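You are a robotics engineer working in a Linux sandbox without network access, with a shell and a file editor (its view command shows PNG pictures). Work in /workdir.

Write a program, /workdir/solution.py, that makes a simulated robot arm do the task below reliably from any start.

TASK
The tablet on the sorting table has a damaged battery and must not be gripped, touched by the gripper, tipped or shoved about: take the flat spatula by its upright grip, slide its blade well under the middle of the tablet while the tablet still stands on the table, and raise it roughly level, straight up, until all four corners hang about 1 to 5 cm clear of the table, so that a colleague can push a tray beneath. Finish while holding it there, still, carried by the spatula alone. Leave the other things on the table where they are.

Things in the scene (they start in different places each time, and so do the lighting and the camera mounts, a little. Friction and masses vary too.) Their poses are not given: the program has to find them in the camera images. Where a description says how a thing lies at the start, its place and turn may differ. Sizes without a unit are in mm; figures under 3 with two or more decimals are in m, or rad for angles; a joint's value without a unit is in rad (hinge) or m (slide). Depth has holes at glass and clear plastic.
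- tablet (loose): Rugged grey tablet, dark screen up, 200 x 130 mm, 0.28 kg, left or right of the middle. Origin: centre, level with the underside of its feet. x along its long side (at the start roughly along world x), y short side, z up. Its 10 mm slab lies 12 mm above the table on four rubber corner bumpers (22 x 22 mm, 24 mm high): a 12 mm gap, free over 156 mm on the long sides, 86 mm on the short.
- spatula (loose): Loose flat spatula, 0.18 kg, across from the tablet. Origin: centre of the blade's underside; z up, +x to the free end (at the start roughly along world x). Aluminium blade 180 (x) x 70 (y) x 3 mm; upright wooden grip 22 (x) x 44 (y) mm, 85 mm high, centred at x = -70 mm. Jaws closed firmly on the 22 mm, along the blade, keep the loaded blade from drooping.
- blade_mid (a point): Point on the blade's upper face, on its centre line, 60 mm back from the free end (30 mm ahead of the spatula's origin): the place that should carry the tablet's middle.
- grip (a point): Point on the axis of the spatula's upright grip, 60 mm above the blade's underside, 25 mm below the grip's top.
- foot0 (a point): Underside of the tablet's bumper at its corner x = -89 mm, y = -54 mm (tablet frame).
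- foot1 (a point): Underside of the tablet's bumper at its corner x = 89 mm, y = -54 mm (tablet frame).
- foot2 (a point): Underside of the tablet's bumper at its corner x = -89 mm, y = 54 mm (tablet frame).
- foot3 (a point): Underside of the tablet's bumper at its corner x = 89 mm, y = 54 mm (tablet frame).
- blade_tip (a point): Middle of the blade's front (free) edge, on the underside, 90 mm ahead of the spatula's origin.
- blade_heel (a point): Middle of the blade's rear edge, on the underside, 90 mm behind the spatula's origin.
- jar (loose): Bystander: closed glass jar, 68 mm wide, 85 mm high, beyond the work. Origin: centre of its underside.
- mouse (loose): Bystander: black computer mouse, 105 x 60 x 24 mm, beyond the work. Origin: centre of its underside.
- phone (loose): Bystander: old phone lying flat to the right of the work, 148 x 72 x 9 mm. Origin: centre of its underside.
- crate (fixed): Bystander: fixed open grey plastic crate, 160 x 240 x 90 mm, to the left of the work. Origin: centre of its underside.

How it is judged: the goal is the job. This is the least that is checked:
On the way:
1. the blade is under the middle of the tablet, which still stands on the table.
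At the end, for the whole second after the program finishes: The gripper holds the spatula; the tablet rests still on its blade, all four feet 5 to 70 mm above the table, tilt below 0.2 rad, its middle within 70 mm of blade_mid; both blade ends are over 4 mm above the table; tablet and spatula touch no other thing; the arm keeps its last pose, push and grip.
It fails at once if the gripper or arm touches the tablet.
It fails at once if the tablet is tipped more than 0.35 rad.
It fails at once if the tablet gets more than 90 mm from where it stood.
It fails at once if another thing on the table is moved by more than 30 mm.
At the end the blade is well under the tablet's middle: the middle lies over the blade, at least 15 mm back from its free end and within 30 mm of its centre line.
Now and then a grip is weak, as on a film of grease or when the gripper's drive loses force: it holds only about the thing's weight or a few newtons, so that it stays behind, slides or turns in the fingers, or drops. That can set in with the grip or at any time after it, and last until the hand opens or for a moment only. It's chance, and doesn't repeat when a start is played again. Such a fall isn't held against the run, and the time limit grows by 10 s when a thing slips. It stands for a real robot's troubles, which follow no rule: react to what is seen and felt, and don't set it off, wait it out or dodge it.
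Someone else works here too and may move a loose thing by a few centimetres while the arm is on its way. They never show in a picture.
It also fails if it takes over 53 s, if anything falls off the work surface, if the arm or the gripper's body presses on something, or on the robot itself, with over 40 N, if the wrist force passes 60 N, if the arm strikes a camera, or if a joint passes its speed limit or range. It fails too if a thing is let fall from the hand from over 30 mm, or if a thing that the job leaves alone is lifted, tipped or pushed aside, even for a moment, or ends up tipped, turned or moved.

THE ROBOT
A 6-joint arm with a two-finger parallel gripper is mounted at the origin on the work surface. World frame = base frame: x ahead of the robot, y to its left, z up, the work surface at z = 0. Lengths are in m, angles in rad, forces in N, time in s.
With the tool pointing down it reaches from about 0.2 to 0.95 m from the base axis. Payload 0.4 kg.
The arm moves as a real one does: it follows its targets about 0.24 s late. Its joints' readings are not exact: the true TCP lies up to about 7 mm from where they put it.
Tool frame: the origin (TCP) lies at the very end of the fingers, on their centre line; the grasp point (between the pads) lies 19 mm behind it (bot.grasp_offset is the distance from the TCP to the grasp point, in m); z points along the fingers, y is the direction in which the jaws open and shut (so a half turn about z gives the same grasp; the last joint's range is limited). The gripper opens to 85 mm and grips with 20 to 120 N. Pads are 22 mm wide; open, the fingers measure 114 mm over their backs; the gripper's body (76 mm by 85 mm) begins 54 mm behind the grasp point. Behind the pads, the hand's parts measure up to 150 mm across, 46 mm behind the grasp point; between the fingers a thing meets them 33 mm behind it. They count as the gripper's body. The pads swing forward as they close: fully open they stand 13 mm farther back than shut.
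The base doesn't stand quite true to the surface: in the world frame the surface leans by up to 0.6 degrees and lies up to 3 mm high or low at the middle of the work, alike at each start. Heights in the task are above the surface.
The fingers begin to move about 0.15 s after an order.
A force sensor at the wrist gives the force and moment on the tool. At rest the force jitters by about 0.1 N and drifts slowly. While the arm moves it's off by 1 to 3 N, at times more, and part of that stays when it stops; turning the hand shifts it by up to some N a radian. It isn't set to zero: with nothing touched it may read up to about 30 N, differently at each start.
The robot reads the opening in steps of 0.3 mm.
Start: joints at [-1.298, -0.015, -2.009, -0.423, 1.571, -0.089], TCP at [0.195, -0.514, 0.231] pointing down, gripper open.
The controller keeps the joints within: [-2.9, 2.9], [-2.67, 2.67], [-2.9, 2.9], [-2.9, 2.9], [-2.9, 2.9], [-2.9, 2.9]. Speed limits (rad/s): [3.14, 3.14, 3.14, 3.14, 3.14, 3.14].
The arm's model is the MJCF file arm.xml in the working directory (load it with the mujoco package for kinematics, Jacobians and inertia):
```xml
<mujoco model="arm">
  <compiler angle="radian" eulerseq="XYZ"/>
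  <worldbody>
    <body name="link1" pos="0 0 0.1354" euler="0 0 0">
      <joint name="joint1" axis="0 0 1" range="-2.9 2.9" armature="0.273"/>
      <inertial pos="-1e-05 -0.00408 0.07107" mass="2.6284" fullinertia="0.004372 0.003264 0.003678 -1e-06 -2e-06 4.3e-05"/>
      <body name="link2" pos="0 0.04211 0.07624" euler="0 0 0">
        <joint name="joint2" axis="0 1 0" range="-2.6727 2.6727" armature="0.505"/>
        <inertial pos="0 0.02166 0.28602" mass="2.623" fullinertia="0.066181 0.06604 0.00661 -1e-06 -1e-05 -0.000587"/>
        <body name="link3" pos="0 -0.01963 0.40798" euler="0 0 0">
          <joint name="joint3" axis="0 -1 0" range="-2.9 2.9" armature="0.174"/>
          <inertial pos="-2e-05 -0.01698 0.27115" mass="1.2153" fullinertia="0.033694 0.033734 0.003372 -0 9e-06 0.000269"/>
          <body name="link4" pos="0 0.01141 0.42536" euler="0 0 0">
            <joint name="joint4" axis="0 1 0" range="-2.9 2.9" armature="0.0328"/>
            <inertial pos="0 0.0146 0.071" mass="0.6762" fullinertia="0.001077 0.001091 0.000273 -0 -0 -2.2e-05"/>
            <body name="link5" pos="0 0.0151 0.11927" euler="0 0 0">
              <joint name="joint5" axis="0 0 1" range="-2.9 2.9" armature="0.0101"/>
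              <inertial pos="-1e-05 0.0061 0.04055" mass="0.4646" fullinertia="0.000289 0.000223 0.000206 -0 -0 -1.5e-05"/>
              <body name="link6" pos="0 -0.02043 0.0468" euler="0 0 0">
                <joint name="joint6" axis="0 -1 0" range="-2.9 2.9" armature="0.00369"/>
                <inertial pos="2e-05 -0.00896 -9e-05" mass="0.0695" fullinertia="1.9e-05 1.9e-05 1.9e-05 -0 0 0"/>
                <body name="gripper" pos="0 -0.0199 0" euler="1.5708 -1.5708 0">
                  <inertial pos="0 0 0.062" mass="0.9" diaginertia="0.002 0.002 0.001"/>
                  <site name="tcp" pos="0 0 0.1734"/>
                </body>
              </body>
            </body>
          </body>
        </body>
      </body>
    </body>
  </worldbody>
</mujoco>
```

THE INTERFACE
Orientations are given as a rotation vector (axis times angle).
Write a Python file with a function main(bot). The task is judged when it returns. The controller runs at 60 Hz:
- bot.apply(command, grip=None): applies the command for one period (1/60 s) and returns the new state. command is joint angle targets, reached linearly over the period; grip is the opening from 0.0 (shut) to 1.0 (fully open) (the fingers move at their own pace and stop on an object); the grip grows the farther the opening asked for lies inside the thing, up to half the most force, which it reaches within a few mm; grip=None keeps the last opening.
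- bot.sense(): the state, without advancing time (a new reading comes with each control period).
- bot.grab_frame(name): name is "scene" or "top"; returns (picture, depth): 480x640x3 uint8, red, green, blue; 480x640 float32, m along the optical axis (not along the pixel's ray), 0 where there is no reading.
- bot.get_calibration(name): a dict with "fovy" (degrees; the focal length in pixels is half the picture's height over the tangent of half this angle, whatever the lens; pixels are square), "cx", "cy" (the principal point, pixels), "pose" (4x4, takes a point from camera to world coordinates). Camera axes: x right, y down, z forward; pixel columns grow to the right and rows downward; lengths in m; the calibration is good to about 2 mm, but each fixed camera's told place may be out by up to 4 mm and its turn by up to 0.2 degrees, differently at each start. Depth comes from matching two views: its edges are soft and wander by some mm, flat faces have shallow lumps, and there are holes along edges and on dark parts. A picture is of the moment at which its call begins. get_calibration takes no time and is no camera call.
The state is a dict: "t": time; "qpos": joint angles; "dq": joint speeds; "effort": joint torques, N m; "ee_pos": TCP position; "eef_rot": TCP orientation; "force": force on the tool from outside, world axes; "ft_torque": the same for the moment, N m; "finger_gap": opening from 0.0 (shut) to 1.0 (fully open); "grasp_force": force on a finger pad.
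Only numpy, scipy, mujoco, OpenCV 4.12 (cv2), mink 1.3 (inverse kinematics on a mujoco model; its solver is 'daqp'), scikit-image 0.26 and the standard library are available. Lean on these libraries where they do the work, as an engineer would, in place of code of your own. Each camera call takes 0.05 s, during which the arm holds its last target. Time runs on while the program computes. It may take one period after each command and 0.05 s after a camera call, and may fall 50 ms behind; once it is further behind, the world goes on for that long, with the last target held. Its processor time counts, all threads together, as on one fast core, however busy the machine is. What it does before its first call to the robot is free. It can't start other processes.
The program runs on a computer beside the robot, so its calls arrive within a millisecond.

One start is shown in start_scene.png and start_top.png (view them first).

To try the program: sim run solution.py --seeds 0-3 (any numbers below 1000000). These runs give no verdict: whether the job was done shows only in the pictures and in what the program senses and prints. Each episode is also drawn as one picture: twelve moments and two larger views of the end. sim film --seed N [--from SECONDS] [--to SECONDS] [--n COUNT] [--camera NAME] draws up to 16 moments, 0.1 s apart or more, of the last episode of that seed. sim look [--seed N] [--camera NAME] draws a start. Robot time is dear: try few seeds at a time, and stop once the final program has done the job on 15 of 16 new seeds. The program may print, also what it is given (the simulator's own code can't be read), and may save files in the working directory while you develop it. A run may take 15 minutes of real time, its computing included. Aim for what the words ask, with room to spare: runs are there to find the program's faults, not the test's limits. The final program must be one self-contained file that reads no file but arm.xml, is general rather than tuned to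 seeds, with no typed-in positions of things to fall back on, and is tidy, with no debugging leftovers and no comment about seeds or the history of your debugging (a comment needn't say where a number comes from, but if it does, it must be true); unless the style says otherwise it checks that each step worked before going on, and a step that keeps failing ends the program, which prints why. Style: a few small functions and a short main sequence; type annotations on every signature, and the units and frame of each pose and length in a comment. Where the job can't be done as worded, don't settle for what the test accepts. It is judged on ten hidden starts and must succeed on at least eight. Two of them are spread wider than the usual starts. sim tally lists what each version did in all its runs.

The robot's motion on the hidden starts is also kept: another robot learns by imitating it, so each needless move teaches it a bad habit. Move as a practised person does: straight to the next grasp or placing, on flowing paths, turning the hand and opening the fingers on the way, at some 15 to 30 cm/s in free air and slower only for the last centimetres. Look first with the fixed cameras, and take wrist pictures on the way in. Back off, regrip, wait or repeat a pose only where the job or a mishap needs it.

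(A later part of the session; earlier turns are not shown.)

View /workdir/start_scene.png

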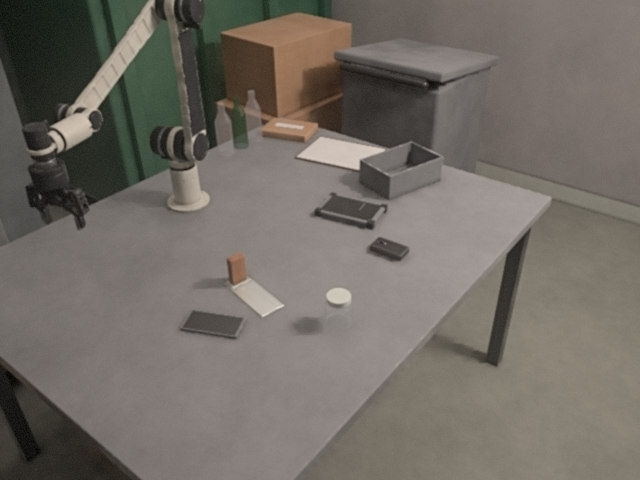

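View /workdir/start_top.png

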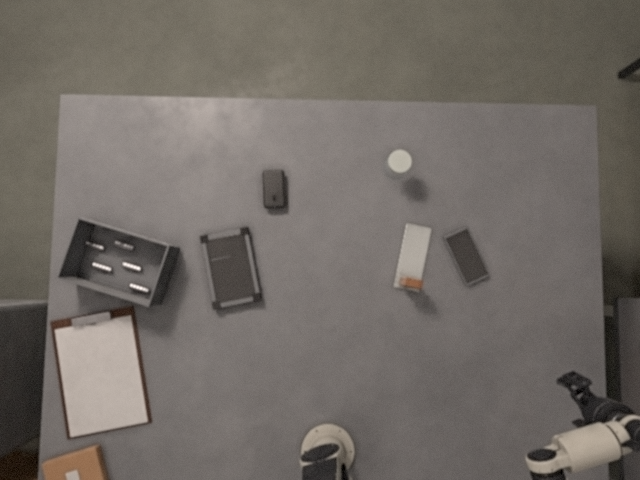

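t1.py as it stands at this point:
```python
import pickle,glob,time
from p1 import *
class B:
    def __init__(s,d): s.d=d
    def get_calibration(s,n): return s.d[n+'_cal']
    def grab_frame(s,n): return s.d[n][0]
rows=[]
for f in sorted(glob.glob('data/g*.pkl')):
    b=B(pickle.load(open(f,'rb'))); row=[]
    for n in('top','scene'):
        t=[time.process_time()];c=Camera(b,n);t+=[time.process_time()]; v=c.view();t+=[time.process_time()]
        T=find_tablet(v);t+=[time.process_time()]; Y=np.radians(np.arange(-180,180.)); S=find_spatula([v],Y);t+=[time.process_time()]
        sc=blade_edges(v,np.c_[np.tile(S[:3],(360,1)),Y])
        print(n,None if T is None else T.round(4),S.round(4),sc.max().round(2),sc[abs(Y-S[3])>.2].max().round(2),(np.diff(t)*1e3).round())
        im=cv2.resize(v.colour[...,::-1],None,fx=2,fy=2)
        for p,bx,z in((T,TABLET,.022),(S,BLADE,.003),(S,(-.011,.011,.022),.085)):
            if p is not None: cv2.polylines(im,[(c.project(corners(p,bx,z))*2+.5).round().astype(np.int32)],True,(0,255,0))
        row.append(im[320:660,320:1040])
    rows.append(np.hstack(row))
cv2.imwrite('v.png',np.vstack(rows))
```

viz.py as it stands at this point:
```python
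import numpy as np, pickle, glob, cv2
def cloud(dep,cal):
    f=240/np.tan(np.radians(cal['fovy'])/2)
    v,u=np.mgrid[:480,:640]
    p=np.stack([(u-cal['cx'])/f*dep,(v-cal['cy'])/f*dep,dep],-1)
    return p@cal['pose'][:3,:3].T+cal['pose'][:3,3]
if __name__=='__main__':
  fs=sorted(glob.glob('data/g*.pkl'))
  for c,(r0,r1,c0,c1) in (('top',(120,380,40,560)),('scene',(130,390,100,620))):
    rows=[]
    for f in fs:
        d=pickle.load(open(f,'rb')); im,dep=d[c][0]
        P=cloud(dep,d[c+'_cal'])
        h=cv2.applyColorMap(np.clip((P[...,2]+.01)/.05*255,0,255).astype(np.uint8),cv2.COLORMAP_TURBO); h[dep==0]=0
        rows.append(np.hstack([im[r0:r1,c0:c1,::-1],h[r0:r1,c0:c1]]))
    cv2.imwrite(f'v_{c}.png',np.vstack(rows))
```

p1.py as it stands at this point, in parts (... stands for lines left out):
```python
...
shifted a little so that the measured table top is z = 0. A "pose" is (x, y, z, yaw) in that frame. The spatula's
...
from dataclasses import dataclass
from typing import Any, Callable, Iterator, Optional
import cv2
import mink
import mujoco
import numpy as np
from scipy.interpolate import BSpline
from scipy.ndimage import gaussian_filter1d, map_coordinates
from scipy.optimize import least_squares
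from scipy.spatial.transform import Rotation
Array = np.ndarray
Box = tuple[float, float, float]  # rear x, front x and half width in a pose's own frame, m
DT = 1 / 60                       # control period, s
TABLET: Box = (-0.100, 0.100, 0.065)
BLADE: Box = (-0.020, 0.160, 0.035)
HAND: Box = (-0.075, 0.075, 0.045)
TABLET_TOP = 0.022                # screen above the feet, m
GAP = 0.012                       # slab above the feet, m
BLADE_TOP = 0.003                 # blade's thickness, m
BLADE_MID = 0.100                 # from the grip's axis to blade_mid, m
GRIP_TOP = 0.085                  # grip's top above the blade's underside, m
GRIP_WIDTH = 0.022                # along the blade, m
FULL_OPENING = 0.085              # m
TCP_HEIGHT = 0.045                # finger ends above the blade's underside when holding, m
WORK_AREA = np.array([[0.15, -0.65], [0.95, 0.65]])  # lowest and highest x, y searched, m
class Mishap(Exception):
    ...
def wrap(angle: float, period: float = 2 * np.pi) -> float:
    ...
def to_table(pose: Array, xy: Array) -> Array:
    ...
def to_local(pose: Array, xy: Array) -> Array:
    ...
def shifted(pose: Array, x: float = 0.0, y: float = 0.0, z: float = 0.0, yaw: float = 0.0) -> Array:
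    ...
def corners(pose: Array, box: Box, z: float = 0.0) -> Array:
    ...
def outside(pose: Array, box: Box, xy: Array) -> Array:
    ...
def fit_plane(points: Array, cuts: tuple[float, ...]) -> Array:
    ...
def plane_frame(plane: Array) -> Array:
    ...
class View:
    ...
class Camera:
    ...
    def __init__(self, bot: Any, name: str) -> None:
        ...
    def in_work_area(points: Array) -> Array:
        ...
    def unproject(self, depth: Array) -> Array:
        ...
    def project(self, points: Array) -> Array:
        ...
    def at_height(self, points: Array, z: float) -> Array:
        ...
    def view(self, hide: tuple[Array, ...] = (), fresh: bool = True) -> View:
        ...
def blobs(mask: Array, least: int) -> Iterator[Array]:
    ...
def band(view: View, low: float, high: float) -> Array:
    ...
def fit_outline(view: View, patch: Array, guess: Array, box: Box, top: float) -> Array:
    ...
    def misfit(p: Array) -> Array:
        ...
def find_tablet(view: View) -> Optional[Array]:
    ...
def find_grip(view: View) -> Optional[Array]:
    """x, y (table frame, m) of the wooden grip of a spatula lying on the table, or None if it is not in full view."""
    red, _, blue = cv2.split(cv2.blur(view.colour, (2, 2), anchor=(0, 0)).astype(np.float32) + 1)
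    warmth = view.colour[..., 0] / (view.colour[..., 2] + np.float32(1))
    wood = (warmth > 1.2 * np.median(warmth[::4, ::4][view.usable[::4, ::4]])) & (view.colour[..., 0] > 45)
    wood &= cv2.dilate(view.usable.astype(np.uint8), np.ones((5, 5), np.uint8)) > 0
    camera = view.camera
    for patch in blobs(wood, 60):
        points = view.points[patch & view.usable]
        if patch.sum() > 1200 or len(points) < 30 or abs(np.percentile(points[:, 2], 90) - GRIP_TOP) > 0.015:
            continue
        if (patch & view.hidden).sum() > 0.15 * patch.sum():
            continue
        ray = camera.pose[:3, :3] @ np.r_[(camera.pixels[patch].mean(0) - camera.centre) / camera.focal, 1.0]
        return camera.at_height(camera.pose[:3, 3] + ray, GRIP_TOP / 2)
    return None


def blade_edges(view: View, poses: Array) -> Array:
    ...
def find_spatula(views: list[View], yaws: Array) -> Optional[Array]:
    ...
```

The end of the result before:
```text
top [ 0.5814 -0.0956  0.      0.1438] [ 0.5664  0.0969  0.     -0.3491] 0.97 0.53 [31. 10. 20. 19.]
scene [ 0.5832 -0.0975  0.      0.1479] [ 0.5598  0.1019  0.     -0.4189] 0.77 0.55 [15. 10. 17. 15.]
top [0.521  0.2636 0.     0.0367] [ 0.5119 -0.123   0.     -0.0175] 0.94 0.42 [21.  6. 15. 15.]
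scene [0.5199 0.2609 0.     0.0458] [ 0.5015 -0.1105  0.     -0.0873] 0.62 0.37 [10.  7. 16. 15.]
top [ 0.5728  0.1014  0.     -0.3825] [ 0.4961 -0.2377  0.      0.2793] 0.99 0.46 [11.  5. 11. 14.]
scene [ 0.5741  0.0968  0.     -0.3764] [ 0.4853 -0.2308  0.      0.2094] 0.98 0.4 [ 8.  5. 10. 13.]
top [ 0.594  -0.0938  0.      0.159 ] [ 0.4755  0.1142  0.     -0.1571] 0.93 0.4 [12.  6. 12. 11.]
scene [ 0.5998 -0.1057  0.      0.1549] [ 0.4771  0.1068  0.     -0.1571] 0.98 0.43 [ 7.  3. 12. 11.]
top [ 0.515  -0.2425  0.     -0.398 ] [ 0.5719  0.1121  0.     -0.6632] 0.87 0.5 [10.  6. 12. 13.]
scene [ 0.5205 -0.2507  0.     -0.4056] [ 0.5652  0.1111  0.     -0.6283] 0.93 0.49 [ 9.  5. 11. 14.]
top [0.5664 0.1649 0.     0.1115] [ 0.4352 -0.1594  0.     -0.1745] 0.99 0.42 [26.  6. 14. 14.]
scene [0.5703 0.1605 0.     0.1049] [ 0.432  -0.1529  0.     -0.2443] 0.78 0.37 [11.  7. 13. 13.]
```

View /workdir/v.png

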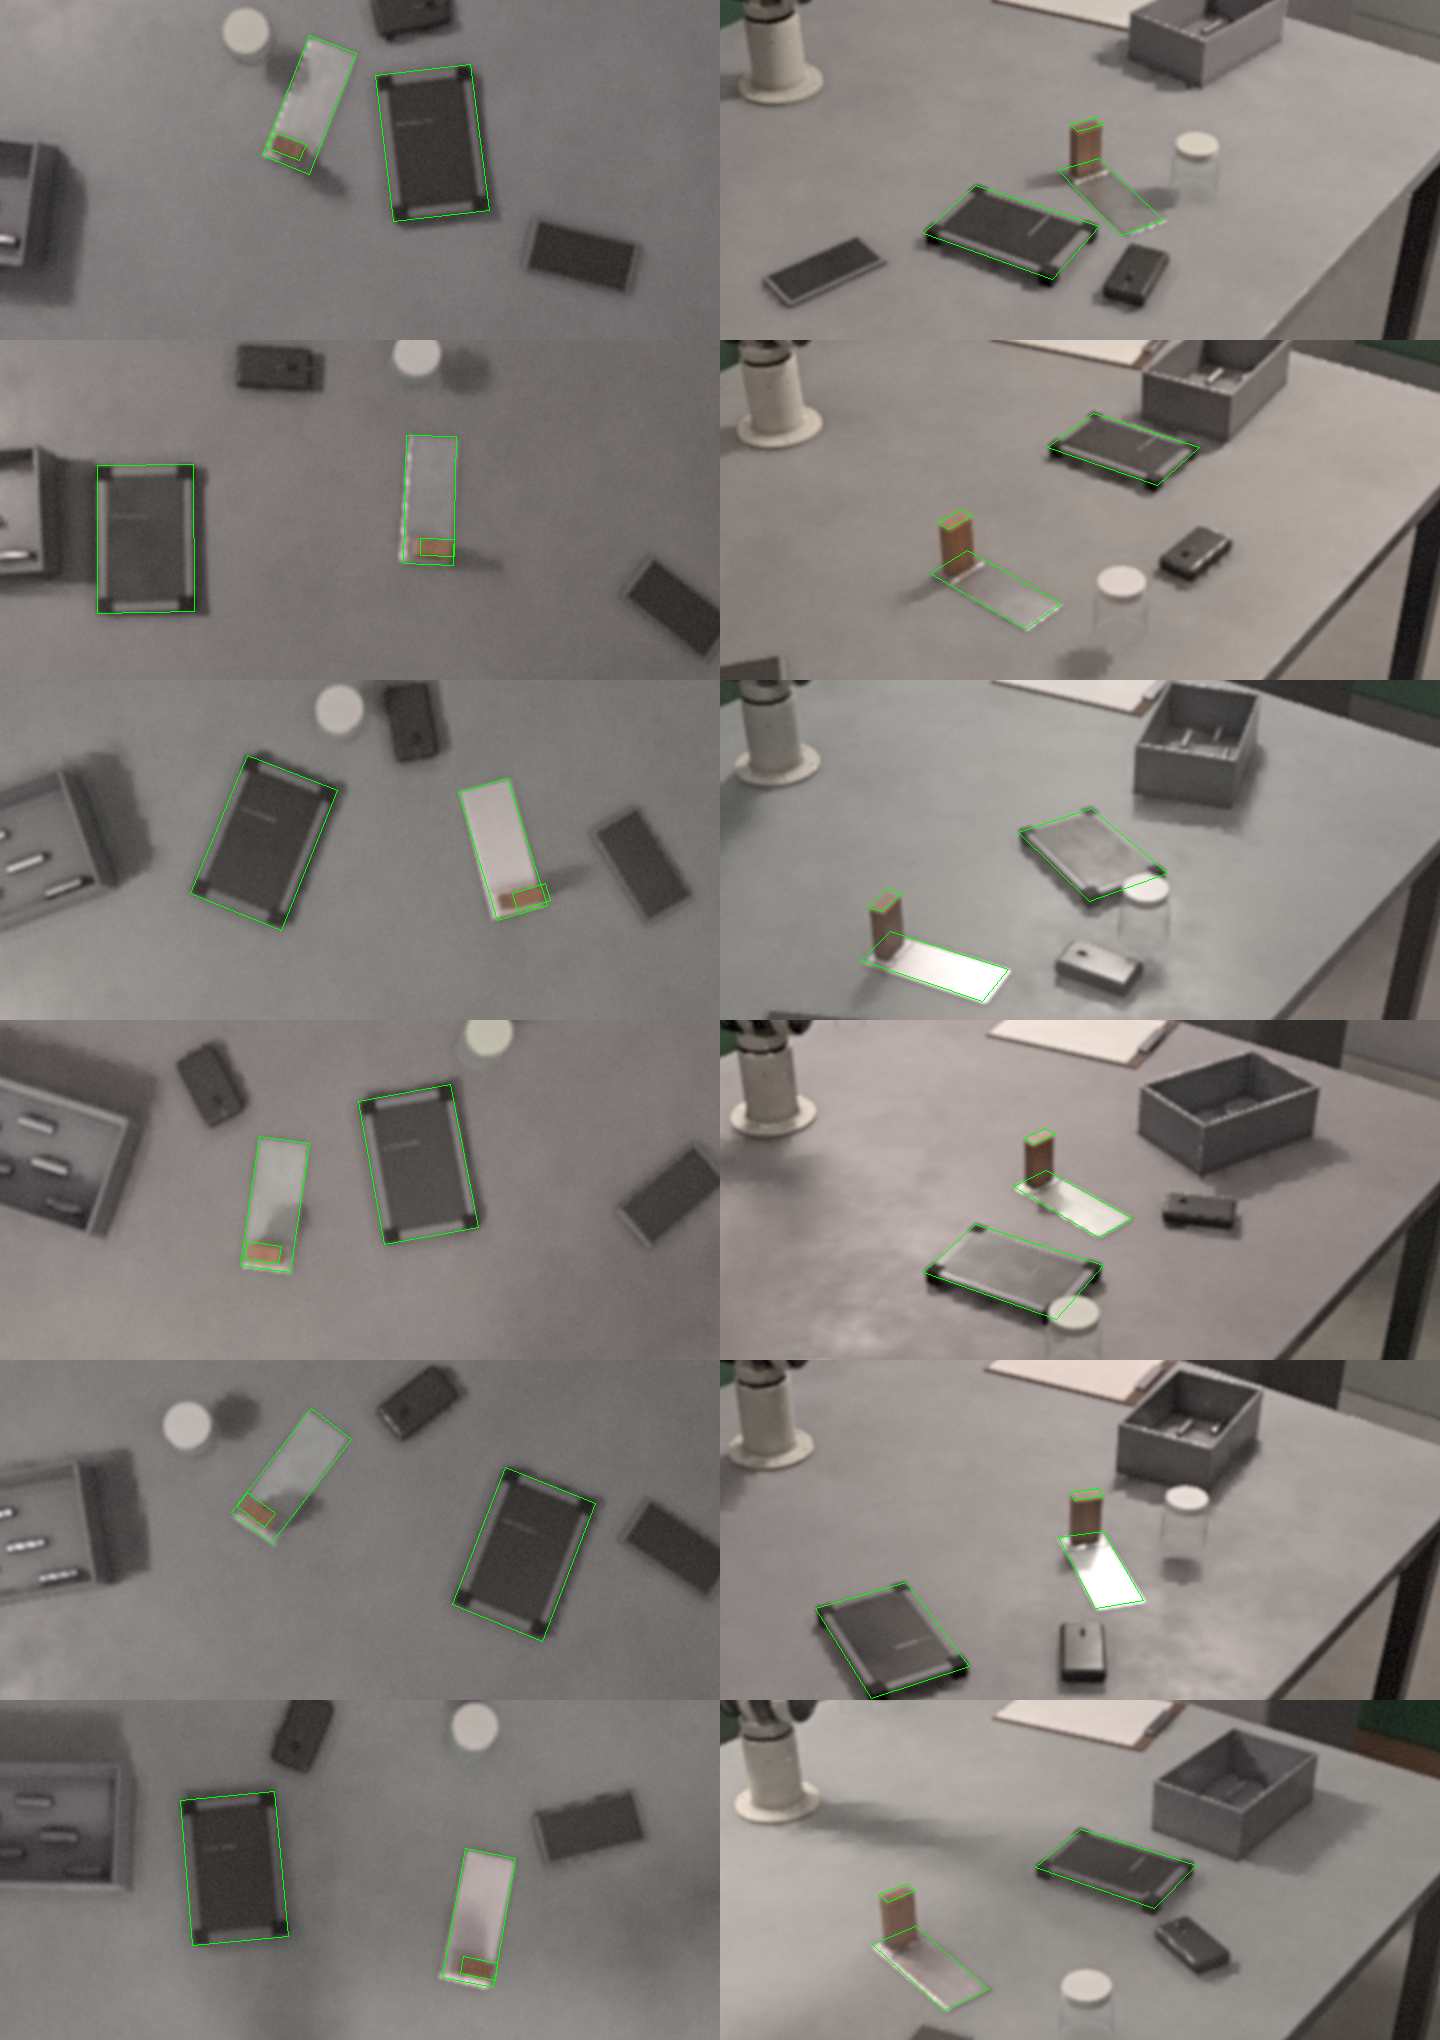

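```bash
cd /workdir; sed -i 's|ray, GRIP_TOP / 2)|ray, 0.049)|; /cv2.split(cv2.blur/d' p1.py; python3 t1.py | cut -c1-90
cat > p2.py <<'E'


# ---------------------------------------------------------------- moving

def ease(n: int) -> Array:
    """n values that rise smoothly from 0 to 1."""
    s = np.linspace(0.0, 1.0, n + 1)[1:]
    return s * s * (3 - 2 * s)


def curve(controls: list[Array], n: int = 200) -> Array:
    """n poses along the B-spline that runs from the first to the last of the control poses."""
    degree = min(3, len(controls) - 1)
    knots = np.r_[np.zeros(degree), np.linspace(0, 1, len(controls) - degree + 1), np.ones(degree)]
    return BSpline(knots, np.array(controls), degree)(np.linspace(0, 1, n))


def timed(path: Array, speed: float, end_speed: float = 0.0, accel: float = 0.6) -> Array:
    """One pose per control period along the path, from rest to end_speed; m/s and m/s^2, 1 rad counting as 0.16 m."""
    steps = np.diff(path, axis=0)
    length = np.r_[0, np.cumsum(np.hypot(np.linalg.norm(steps[:, :3], axis=1), 0.16 * steps[:, 3]) + 1e-9)]
    along = np.linspace(0, length[-1], 400)
    middle = (along[1:] + along[:-1]) / 2
    pace = np.minimum(speed, np.sqrt(np.minimum(2 * accel * middle, end_speed ** 2 + accel * (length[-1] - middle))))
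    clock = np.r_[0, np.cumsum(np.diff(along) / pace)]
    ticks = np.interp(np.linspace(0, clock[-1], int(clock[-1] / DT) + 2)[1:], clock, along)
    return np.stack([np.interp(ticks, length, column) for column in path.T], 1)


class Arm:
    """Moves the hand, pointing square to the table, to poses in the table frame."""

    def __init__(self, bot: Any, table: Array) -> None:
        self.bot, self.table, self.state = bot, table, bot.sense()  # table: 4x4, table frame to world
        self.joints = mink.Configuration(MODEL, self.state["qpos"])
        self.task = mink.FrameTask("tcp", "site", position_cost=1.0, orientation_cost=0.3)
        self.limits = [mink.ConfigurationLimit(MODEL)]
        self.flip = 0.0            # 0 or pi, rad: which of the two jaws faces the blade's free end
        self.target = self.pose()  # last pose ordered

    def pose(self) -> Array:
        """The hand's pose as its joints report it."""
        tcp = np.linalg.solve(self.table, np.r_[self.state["ee_pos"], 1.0])
        jaws = Rotation.from_rotvec(self.state["eef_rot"]).as_matrix()[:, 1]
        return np.array([tcp[0], tcp[1], tcp[2] - TCP_HEIGHT, wrap(np.arctan2(jaws[1], jaws[0]) - self.flip)])

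    def step(self, pose: Array, grip: Optional[float] = None) -> None:
        """Order the pose for one control period."""
        c, s = np.cos(pose[3] + self.flip), np.sin(pose[3] + self.flip)
        tcp = np.array([[-s, c, 0, pose[0]], [c, s, 0, pose[1]], [0, 0, -1, pose[2] + TCP_HEIGHT], [0, 0, 0, 1]])
        self.task.set_target(mink.SE3.from_matrix(self.table @ tcp))
        for _ in range(2):
            velocity = mink.solve_ik(self.joints, [self.task], DT, "daqp", damping=1e-6, limits=self.limits)
            self.joints.integrate_inplace(velocity, DT)
        self.state, self.target = self.bot.apply(self.joints.q, grip), pose
E
cat > rec.py <<'E'


import pickle, time, sys
class Rec:
    def __init__(s, bot): s.b=bot; s.log=[]; s.frames=[]; s.marks=[]; s.grasp_offset=bot.grasp_offset
    def apply(s,c,grip=None):
        st=s.b.apply(c,grip); s.log.append(dict(st,cmd=np.array(c),g=grip)); return st
    def sense(s): return s.b.sense()
    def get_calibration(s,n): return s.b.get_calibration(n)
    def grab_frame(s,n):
        st=s.b.sense(); f=s.b.grab_frame(n); s.frames.append((n,st,f)); return f
    def save(s):
        cal={n:s.b.get_calibration(n) for n in('top','scene')}
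        k='%.4f'%cal['top']['pose'][2,3]; print('key',k)
        pickle.dump(dict(log=s.log,frames=s.frames,cal=cal),open(f'data/r{k}.pkl','wb'))
E
cat > e1.py <<'E'
MODEL = mujoco.MjModel.from_xml_path("arm.xml")
def main(bot):
    bot=Rec(bot)
    cams=[Camera(bot,n) for n in('top','scene')]
    vs=[c.view(fresh=False) for c in cams]
    T=find_tablet(vs[0]); S=find_spatula(vs[:1],np.radians(np.arange(-180,180.)))
    arm=Arm(bot,plane_frame((cams[0].plane+cams[1].plane)/2))
    sg=np.sign(T[1]-S[1]); G=shifted(T,yaw=sg*np.pi/2); G=shifted(G,-.1); E=shifted(G,-.145)
    arm.flip=np.pi if sg>0 else 0.; arm.target=arm.pose(); print(arm.target,S,T)
    def go(ctrl,v,**k):
        for p in timed(curve([arm.target]+ctrl),v,**k): arm.step(p)
    def wait(t,g=None):
        for i in range(int(t*60)): arm.step(arm.target,g)
    def snap(m):
        print(m,round(arm.state['t'],2),(arm.pose()-arm.target).round(4),arm.state['qpos'].round(2),arm.state['finger_gap'],arm.state['grasp_force'],arm.state['force'].round(2),arm.state['ft_torque'].round(3))
        for c in cams: c.view()
    go([shifted(S,z=.15),shifted(S,z=.08)],.28); wait(.5); snap('above')
    go([S],.2); wait(.6); snap('at'); wait(1.2,0.); snap('closed')
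    go([shifted(S,z=.06),shifted(E,z=.06),shifted(E,z=.04)],.25); wait(.6); snap('hover')
    go([shifted(E,z=.008)],.1); wait(.5); f0=arm.state['force'][2]; snap('low')
    while arm.state['force'][2]-f0<4 and arm.target[2]>-.015: arm.step(shifted(arm.target,z=-.01*DT))
    z=arm.pose()[2]; print('touch',z,arm.target[2]); wait(.6); snap('pressed')
    E[2]=G[2]=z+.003; go([E],.05); wait(.5); snap('raised')
    go([G],.1); wait(.5); snap('in'); go([shifted(G,z=.037)],.05); wait(1); snap('up')
    bot.save()
E
cat p1.py p2.py rec.py e1.py > exp.py; sim run exp.py --seeds 1-2; ls pics
```

```text
top [ 0.5814 -0.0956  0.      0.1438] [ 0.5658  0.0965  0.     -0.3491] 0.97 0.53 [29.  9.
scene [ 0.5832 -0.0975  0.      0.1479] [ 0.5658  0.0937  0.     -0.3665] 0.77 0.55 [14. 1
top [0.521  0.2636 0.     0.0367] [ 0.5116 -0.1221  0.     -0.0349] 0.95 0.44 [16.  6. 14.
scene [0.5199 0.2609 0.     0.0458] [ 0.5079 -0.117   0.     -0.0524] 0.68 0.41 [11.  5. 1
top [ 0.5728  0.1014  0.     -0.3825] [ 0.4959 -0.2363  0.      0.2618] 0.99 0.44 [22.  7.
scene [ 0.5741  0.0968  0.     -0.3764] [ 0.4916 -0.2365  0.      0.2618] 1.0 0.39 [10.  5
top [ 0.594  -0.0938  0.      0.159 ] [ 0.4754  0.1138  0.     -0.1571] 0.93 0.4 [16.  7. 
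scene [ 0.5998 -0.1057  0.      0.1549] [ 0.4837  0.0983  0.     -0.0873] 0.88 0.45 [12.  
top [ 0.515  -0.2425  0.     -0.398 ] [ 0.5713  0.1117  0.     -0.6458] 0.89 0.51 [17.  6.
scene [ 0.5205 -0.2507  0.     -0.4056] [ 0.5711  0.1028  0.     -0.5934] 1.0 0.51 [10.  9
top [0.5664 0.1649 0.     0.1115] [ 0.4353 -0.1585  0.     -0.1745] 0.99 0.4 [23.  5. 13. 
scene [0.5703 0.1605 0.     0.1049] [ 0.4389 -0.1591  0.     -0.2094] 0.75 0.4 [ 7.  4. 10
seed 1: ran (18.8 s, 0.07 s of it while the program computed)
  peaks (forces smoothed over 0.04 s; joint_speed as a share of its limit): {'wrist_N': 11.86, 'joint_speed': 0.44}
  printed:
    [ 0.19298633 -0.51062765  0.18770032 -2.77986941] [ 0.47535087  0.1137516   0.         -0.15707963] [ 0.59396071 -0.09380666  0.          0.1589691 ]
    above 4.18 [-0.     -0.0002  0.0002 -0.0005] [ 0.13  0.01 -2.29 -0.72  1.58 -1.28] 1.0000936768149882 0.0 [ 0.8  -6.34 -2.67] [-0.084  0.014 -0.06 ]
    at 5.77 [0.0001 0.     0.0003 0.0001] [ 0.13  0.21 -2.34 -0.98  1.58 -1.28] 1.0000936768149882 0.0 [ 0.65 -6.46 -2.38] [-0.077  0.012 -0.057]
    closed 7.07 [ 0.0007 -0.0008  0.0005 -0.0063] [ 0.13  0.21 -2.34 -0.98  1.58 -1.28] 0.2484309133489461 62.30475068092346 [ 1.29 -6.57  2.08] [-0.476 -0.472 -0.06 ]
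    hover 9.33 [-0.0005  0.0007 -0.0001  0.001 ] [ 0.17  0.28 -2.1  -0.8   1.58  0.01] 0.2484309133489461 61.55182957649231 [ 1.18 -6.62 -4.24] [ 0.013  0.023 -0.103]
    low 10.5 [ 0.0002 -0.0001  0.0004 -0.0002] [ 0.17  0.35 -2.11 -0.88  1.58  0.01] 0.2484309133489461 61.546465158462524 [ 1.62 -6.65 -4.2 ] [ 0.013  0.022 -0.108]
    touch 0.0007050707664744277 -0.002333333333333329
    pressed 12.23 [ 0.002   0.0001  0.003  -0.0006] [ 0.17  0.37 -2.11 -0.91  1.58  0.01] 0.2484309133489461 62.834200859069824 [-1.   -7.22  7.99] [-0.224  1.029 -0.151]
    raised 13.08 [-0.0007 -0.0003 -0.0013  0.0003] [ 0.17  0.36 -2.11 -0.9   1.58  0.01] 0.2484309133489461 61.75689697265625 [ 1.21 -6.4  -4.37] [ 0.019  0.031 -0.106]
    in 15.37 [-0.      0.0006 -0.      0.0004] [-0.08  0.37 -2.1  -0.89  1.58 -0.24] 0.2484309133489461 61.53745651245117 [ 1.39 -7.06 -4.42] [ 0.007  0.026 -0.106]
    up 17.33 [-0. -0. -0.  0.] [-0.08  0.29 -2.09 -0.8   1.58 -0.24] 0.2484309133489461 61.05482339859009 [ 0.84 -6.53 -7.82] [ 0.398  0.096 -0.1  ]
    key 1.2236
seed 2: ran (18.2 s, 0.12 s of it while the program computed)
  peaks (forces smoothed over 0.04 s; joint_speed as a share of its limit): {'wrist_N': 13.03, 'joint_speed': 0.36}; upsets: ['spatula was moved 19 mm at 2.2 s']
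  printed:
    [ 0.19340038 -0.51097329  0.18798818  0.3617149 ] [ 0.51161635 -0.12209399  0.         -0.03490659] [0.52099825 0.26359452 0.         0.03666144]
    above 3.15 [ 0.0005 -0.0004  0.0009 -0.0004] [-0.33  0.1  -2.19 -0.72  1.58  1.28] 1.0000936768149882 0.0 [-1.000e-02 -3.070e+00 -1.007e+01] [ 0.003 -0.166  0.036]
    at 4.73 [ 0.0001 -0.      0.0002  0.    ] [-0.33  0.28 -2.25 -0.95  1.58  1.28] 1.0000936768149882 0.0 [ 0.41 -2.68 -9.27] [-0.003 -0.15   0.038]
    closed 6.03 [ 0.0004 -0.0001  0.0004  0.0024] [-0.33  0.28 -2.25 -0.95  1.58  1.27] 0.251615925058548 60.917179584503174 [ 0.36 -2.98 -7.95] [-0.182 -0.783  0.035]
    hover 8.6 [-0.0002 -0.0002 -0.0001 -0.0002] [-0.06  0.19 -2.22 -0.83  1.58 -0.1 ] 0.251615925058548 60.327937602996826 [ -0.08  -2.99 -12.04] [ 0.136 -0.003  0.01 ]
    low 9.77 [ 0.0002 -0.      0.0004  0.0001] [-0.06  0.27 -2.23 -0.93  1.58 -0.1 ] 0.251615925058548 60.33530831336975 [ -0.32  -2.85 -11.49] [ 0.13   0.    -0.002]
    touch 8.142423676276572e-05 -0.003166666666666662
    pressed 11.58 [ 0.0023 -0.0001  0.0032 -0.0047] [-0.06  0.29 -2.23 -0.96  1.58 -0.09] 0.251615925058548 61.90918207168579 [-2.8  -3.08  2.2 ] [ 0.023  0.849 -0.001]
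    raised 12.43 [-0.0007  0.0002 -0.0012  0.0002] [-0.06  0.28 -2.23 -0.94  1.58 -0.1 ] 0.251615925058548 60.433162450790405 [ -0.08  -2.9  -11.76] [ 0.14  -0.009 -0.   ]
    in 14.72 [ 0.     -0.0003 -0.     -0.0002] [ 0.21  0.31 -2.18 -0.92  1.58  0.17] 0.251615925058548 60.42548418045044 [  0.1   -2.66 -11.82] [0.146 0.001 0.   ]
    up 16.68 [-0.0001  0.0002 -0.      0.0002] [ 0.21  0.23 -2.17 -0.82  1.58  0.17] 0.251615925058548 60.07127523422241 [ -0.34  -2.57 -14.34] [-0.109 -0.017  0.003]
    key 1.2267
seed 1 drawn, picture: /workdir/pics/film_8_1.png
seed 2 drawn, picture: /workdir/pics/film_8_2.png
2 run
film_8_1.png
film_8_2.png
```

```bash
cd /workdir; cat > pl.py <<'E'
import pickle,sys,numpy as np,mujoco,cv2
M=mujoco.MjModel.from_xml_path('arm.xml');D=mujoco.MjData(M)
def fk(q): D.qpos[:]=q; mujoco.mj_kinematics(M,D); return D.site_xpos[0].copy()
def plot(k,t0=0,t1=99):
    L=[s for s in pickle.load(open(f'data/r{k}.pkl','rb'))['log'] if t0<=s['t']<=t1]
    g=lambda n:np.array([s[n] for s in L]); t=g('t'); c=np.array([fk(q) for q in g('cmd')]); p=g('ee_pos')
    sp=lambda x:np.r_[0,np.linalg.norm(np.diff(x,axis=0),axis=1)/np.diff(t)]
    P=[('z',np.c_[c[:,2],p[:,2]]),('speed',np.c_[sp(c),sp(p)]),('F',g('force')-g('force')[0]),('M',g('ft_torque')-g('ft_torque')[0]),('gap,gf',np.c_[g('finger_gap'),g('grasp_force')/60])]
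    out=[]
    for n,y in P:
        im=np.full((200,1400,3),255,np.uint8); lo,hi=y.min(),y.max()+1e-9
        for s in range(int(t[0])+1,int(t[-1])+1):
            x=int((s-t[0])/(t[-1]-t[0])*1399); cv2.line(im,(x,0),(x,199),(220,)*3); cv2.putText(im,str(s),(x,195),0,.4,(0,0,0))
        for i in range(y.shape[1]): cv2.polylines(im,[np.c_[(t-t[0])/(t[-1]-t[0])*1399,190-(y[:,i]-lo)/(hi-lo)*180].astype(np.int32)],False,[(0,0,255),(0,150,0),(255,0,0)][i])
        cv2.putText(im,f'{n} {lo:.3f}..{hi:.3f}',(5,15),0,.5,(0,0,0)); out.append(im)
    cv2.imwrite('v.png',np.vstack(out))
if __name__=='__main__': plot(sys.argv[1],*map(float,sys.argv[2:]))
E
python3 pl.py 1.2236
```

View /workdir/v.png

View /workdir/pics/film_8_1.png

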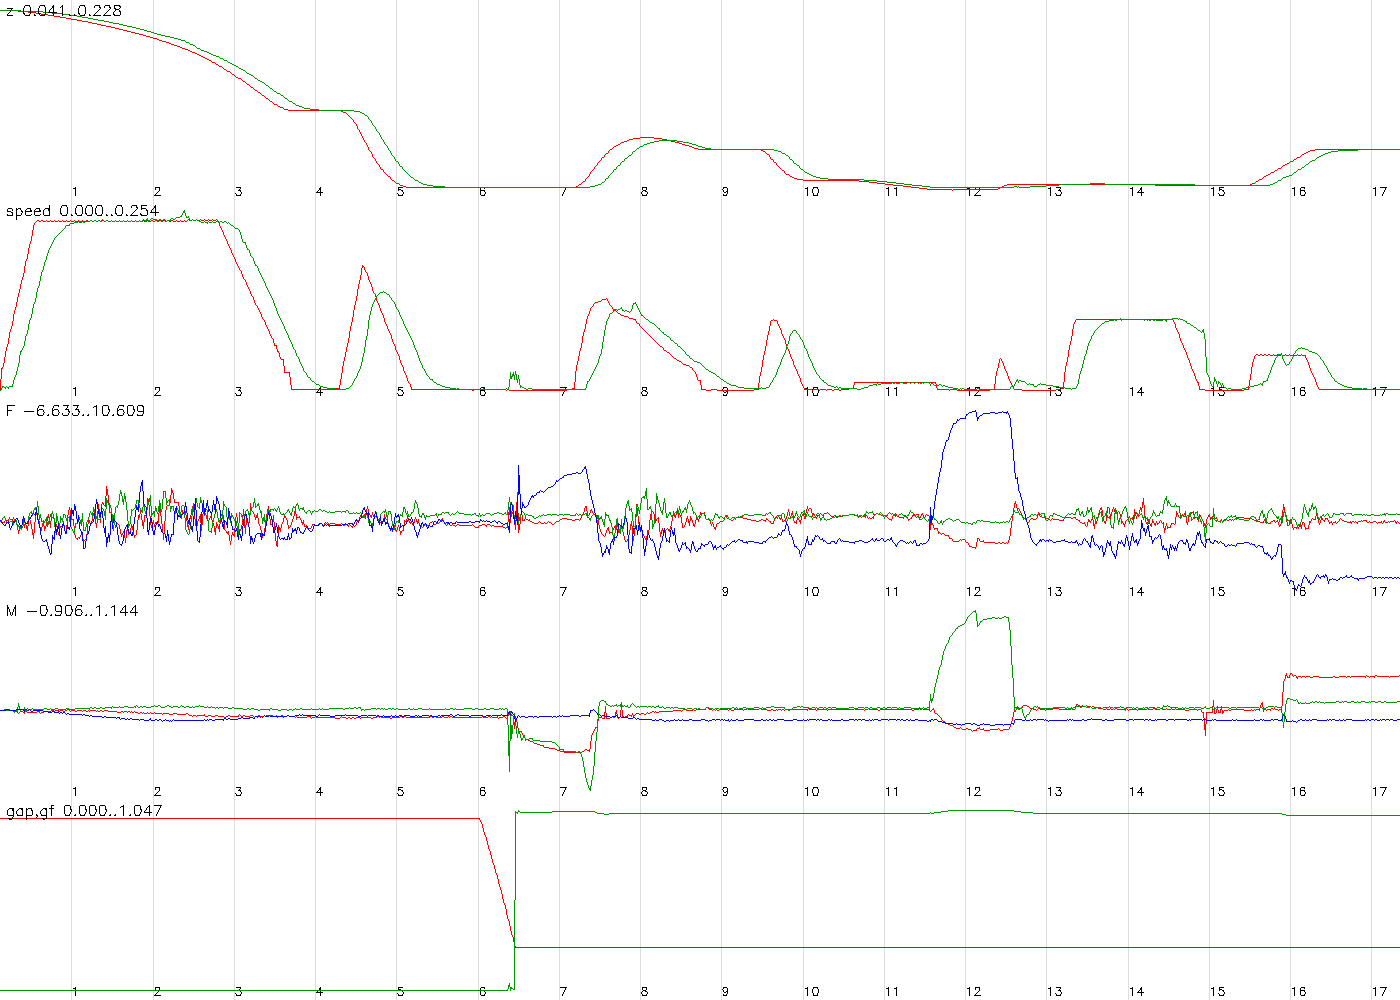

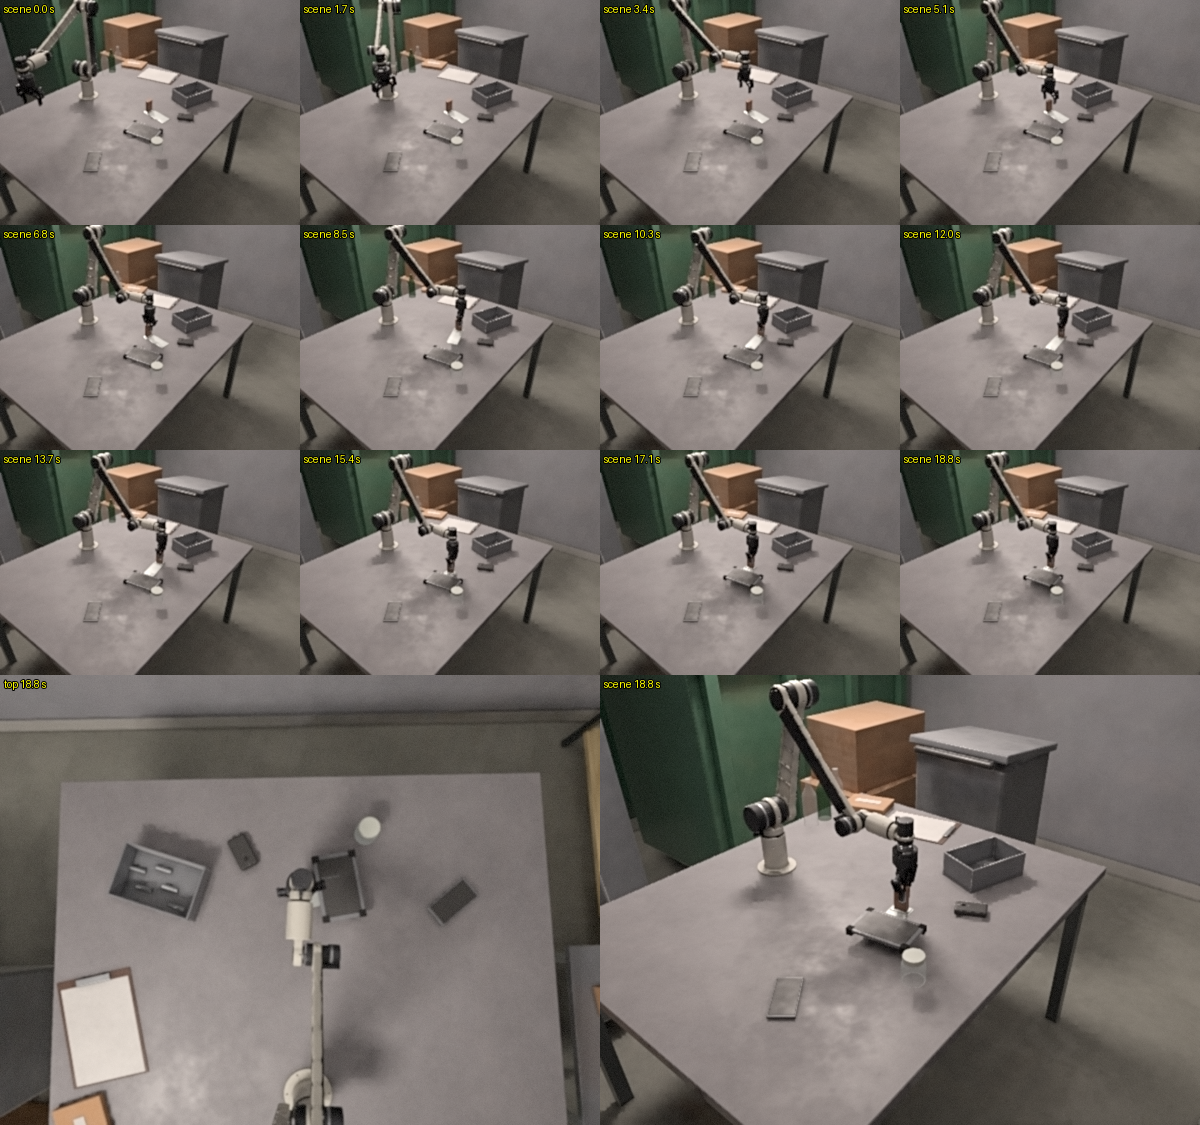

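```bash
cd /workdir; cat > fr.py <<'E'
import sys
from viz import *
rows=[]
for k in sys.argv[1:]:
  d=pickle.load(open(f'data/r{k}.pkl','rb'))
  for c in('top','scene'):
    a=[];b=[]
    F=[f for f in d['frames'] if f[0]==c]
    for n,st,(im,dep) in [F[i] for i in(1,3,4,7,8,9)]:
        cal=d['cal'][c]; P=cloud(dep,cal); l=(st['ee_pos']*[1,1,0]-cal['pose'][:3,3])@cal['pose'][:3,:3]
        u,v=(l[:2]/l[2]*240/np.tan(np.radians(cal['fovy'])/2)+[cal['cx'],cal['cy']]).astype(int)
        h=cv2.applyColorMap(np.clip((P[...,2]+.01)/.1*255,0,255).astype(np.uint8),cv2.COLORMAP_TURBO); h[dep==0]=0
        sl=np.s_[v-60:v+50,u-75:u+75]; a.append(im[sl][...,::-1]); b.append(h[sl])
    rows+=[np.hstack(a),np.hstack(b)]
cv2.imwrite('v2.png',cv2.resize(np.vstack(rows),None,fx=2,fy=2))
E
python3 fr.py 1.2236 1.2267; python3 pl.py 1.2236 13 17.4
```

View /workdir/v2.png

View /workdir/v.png

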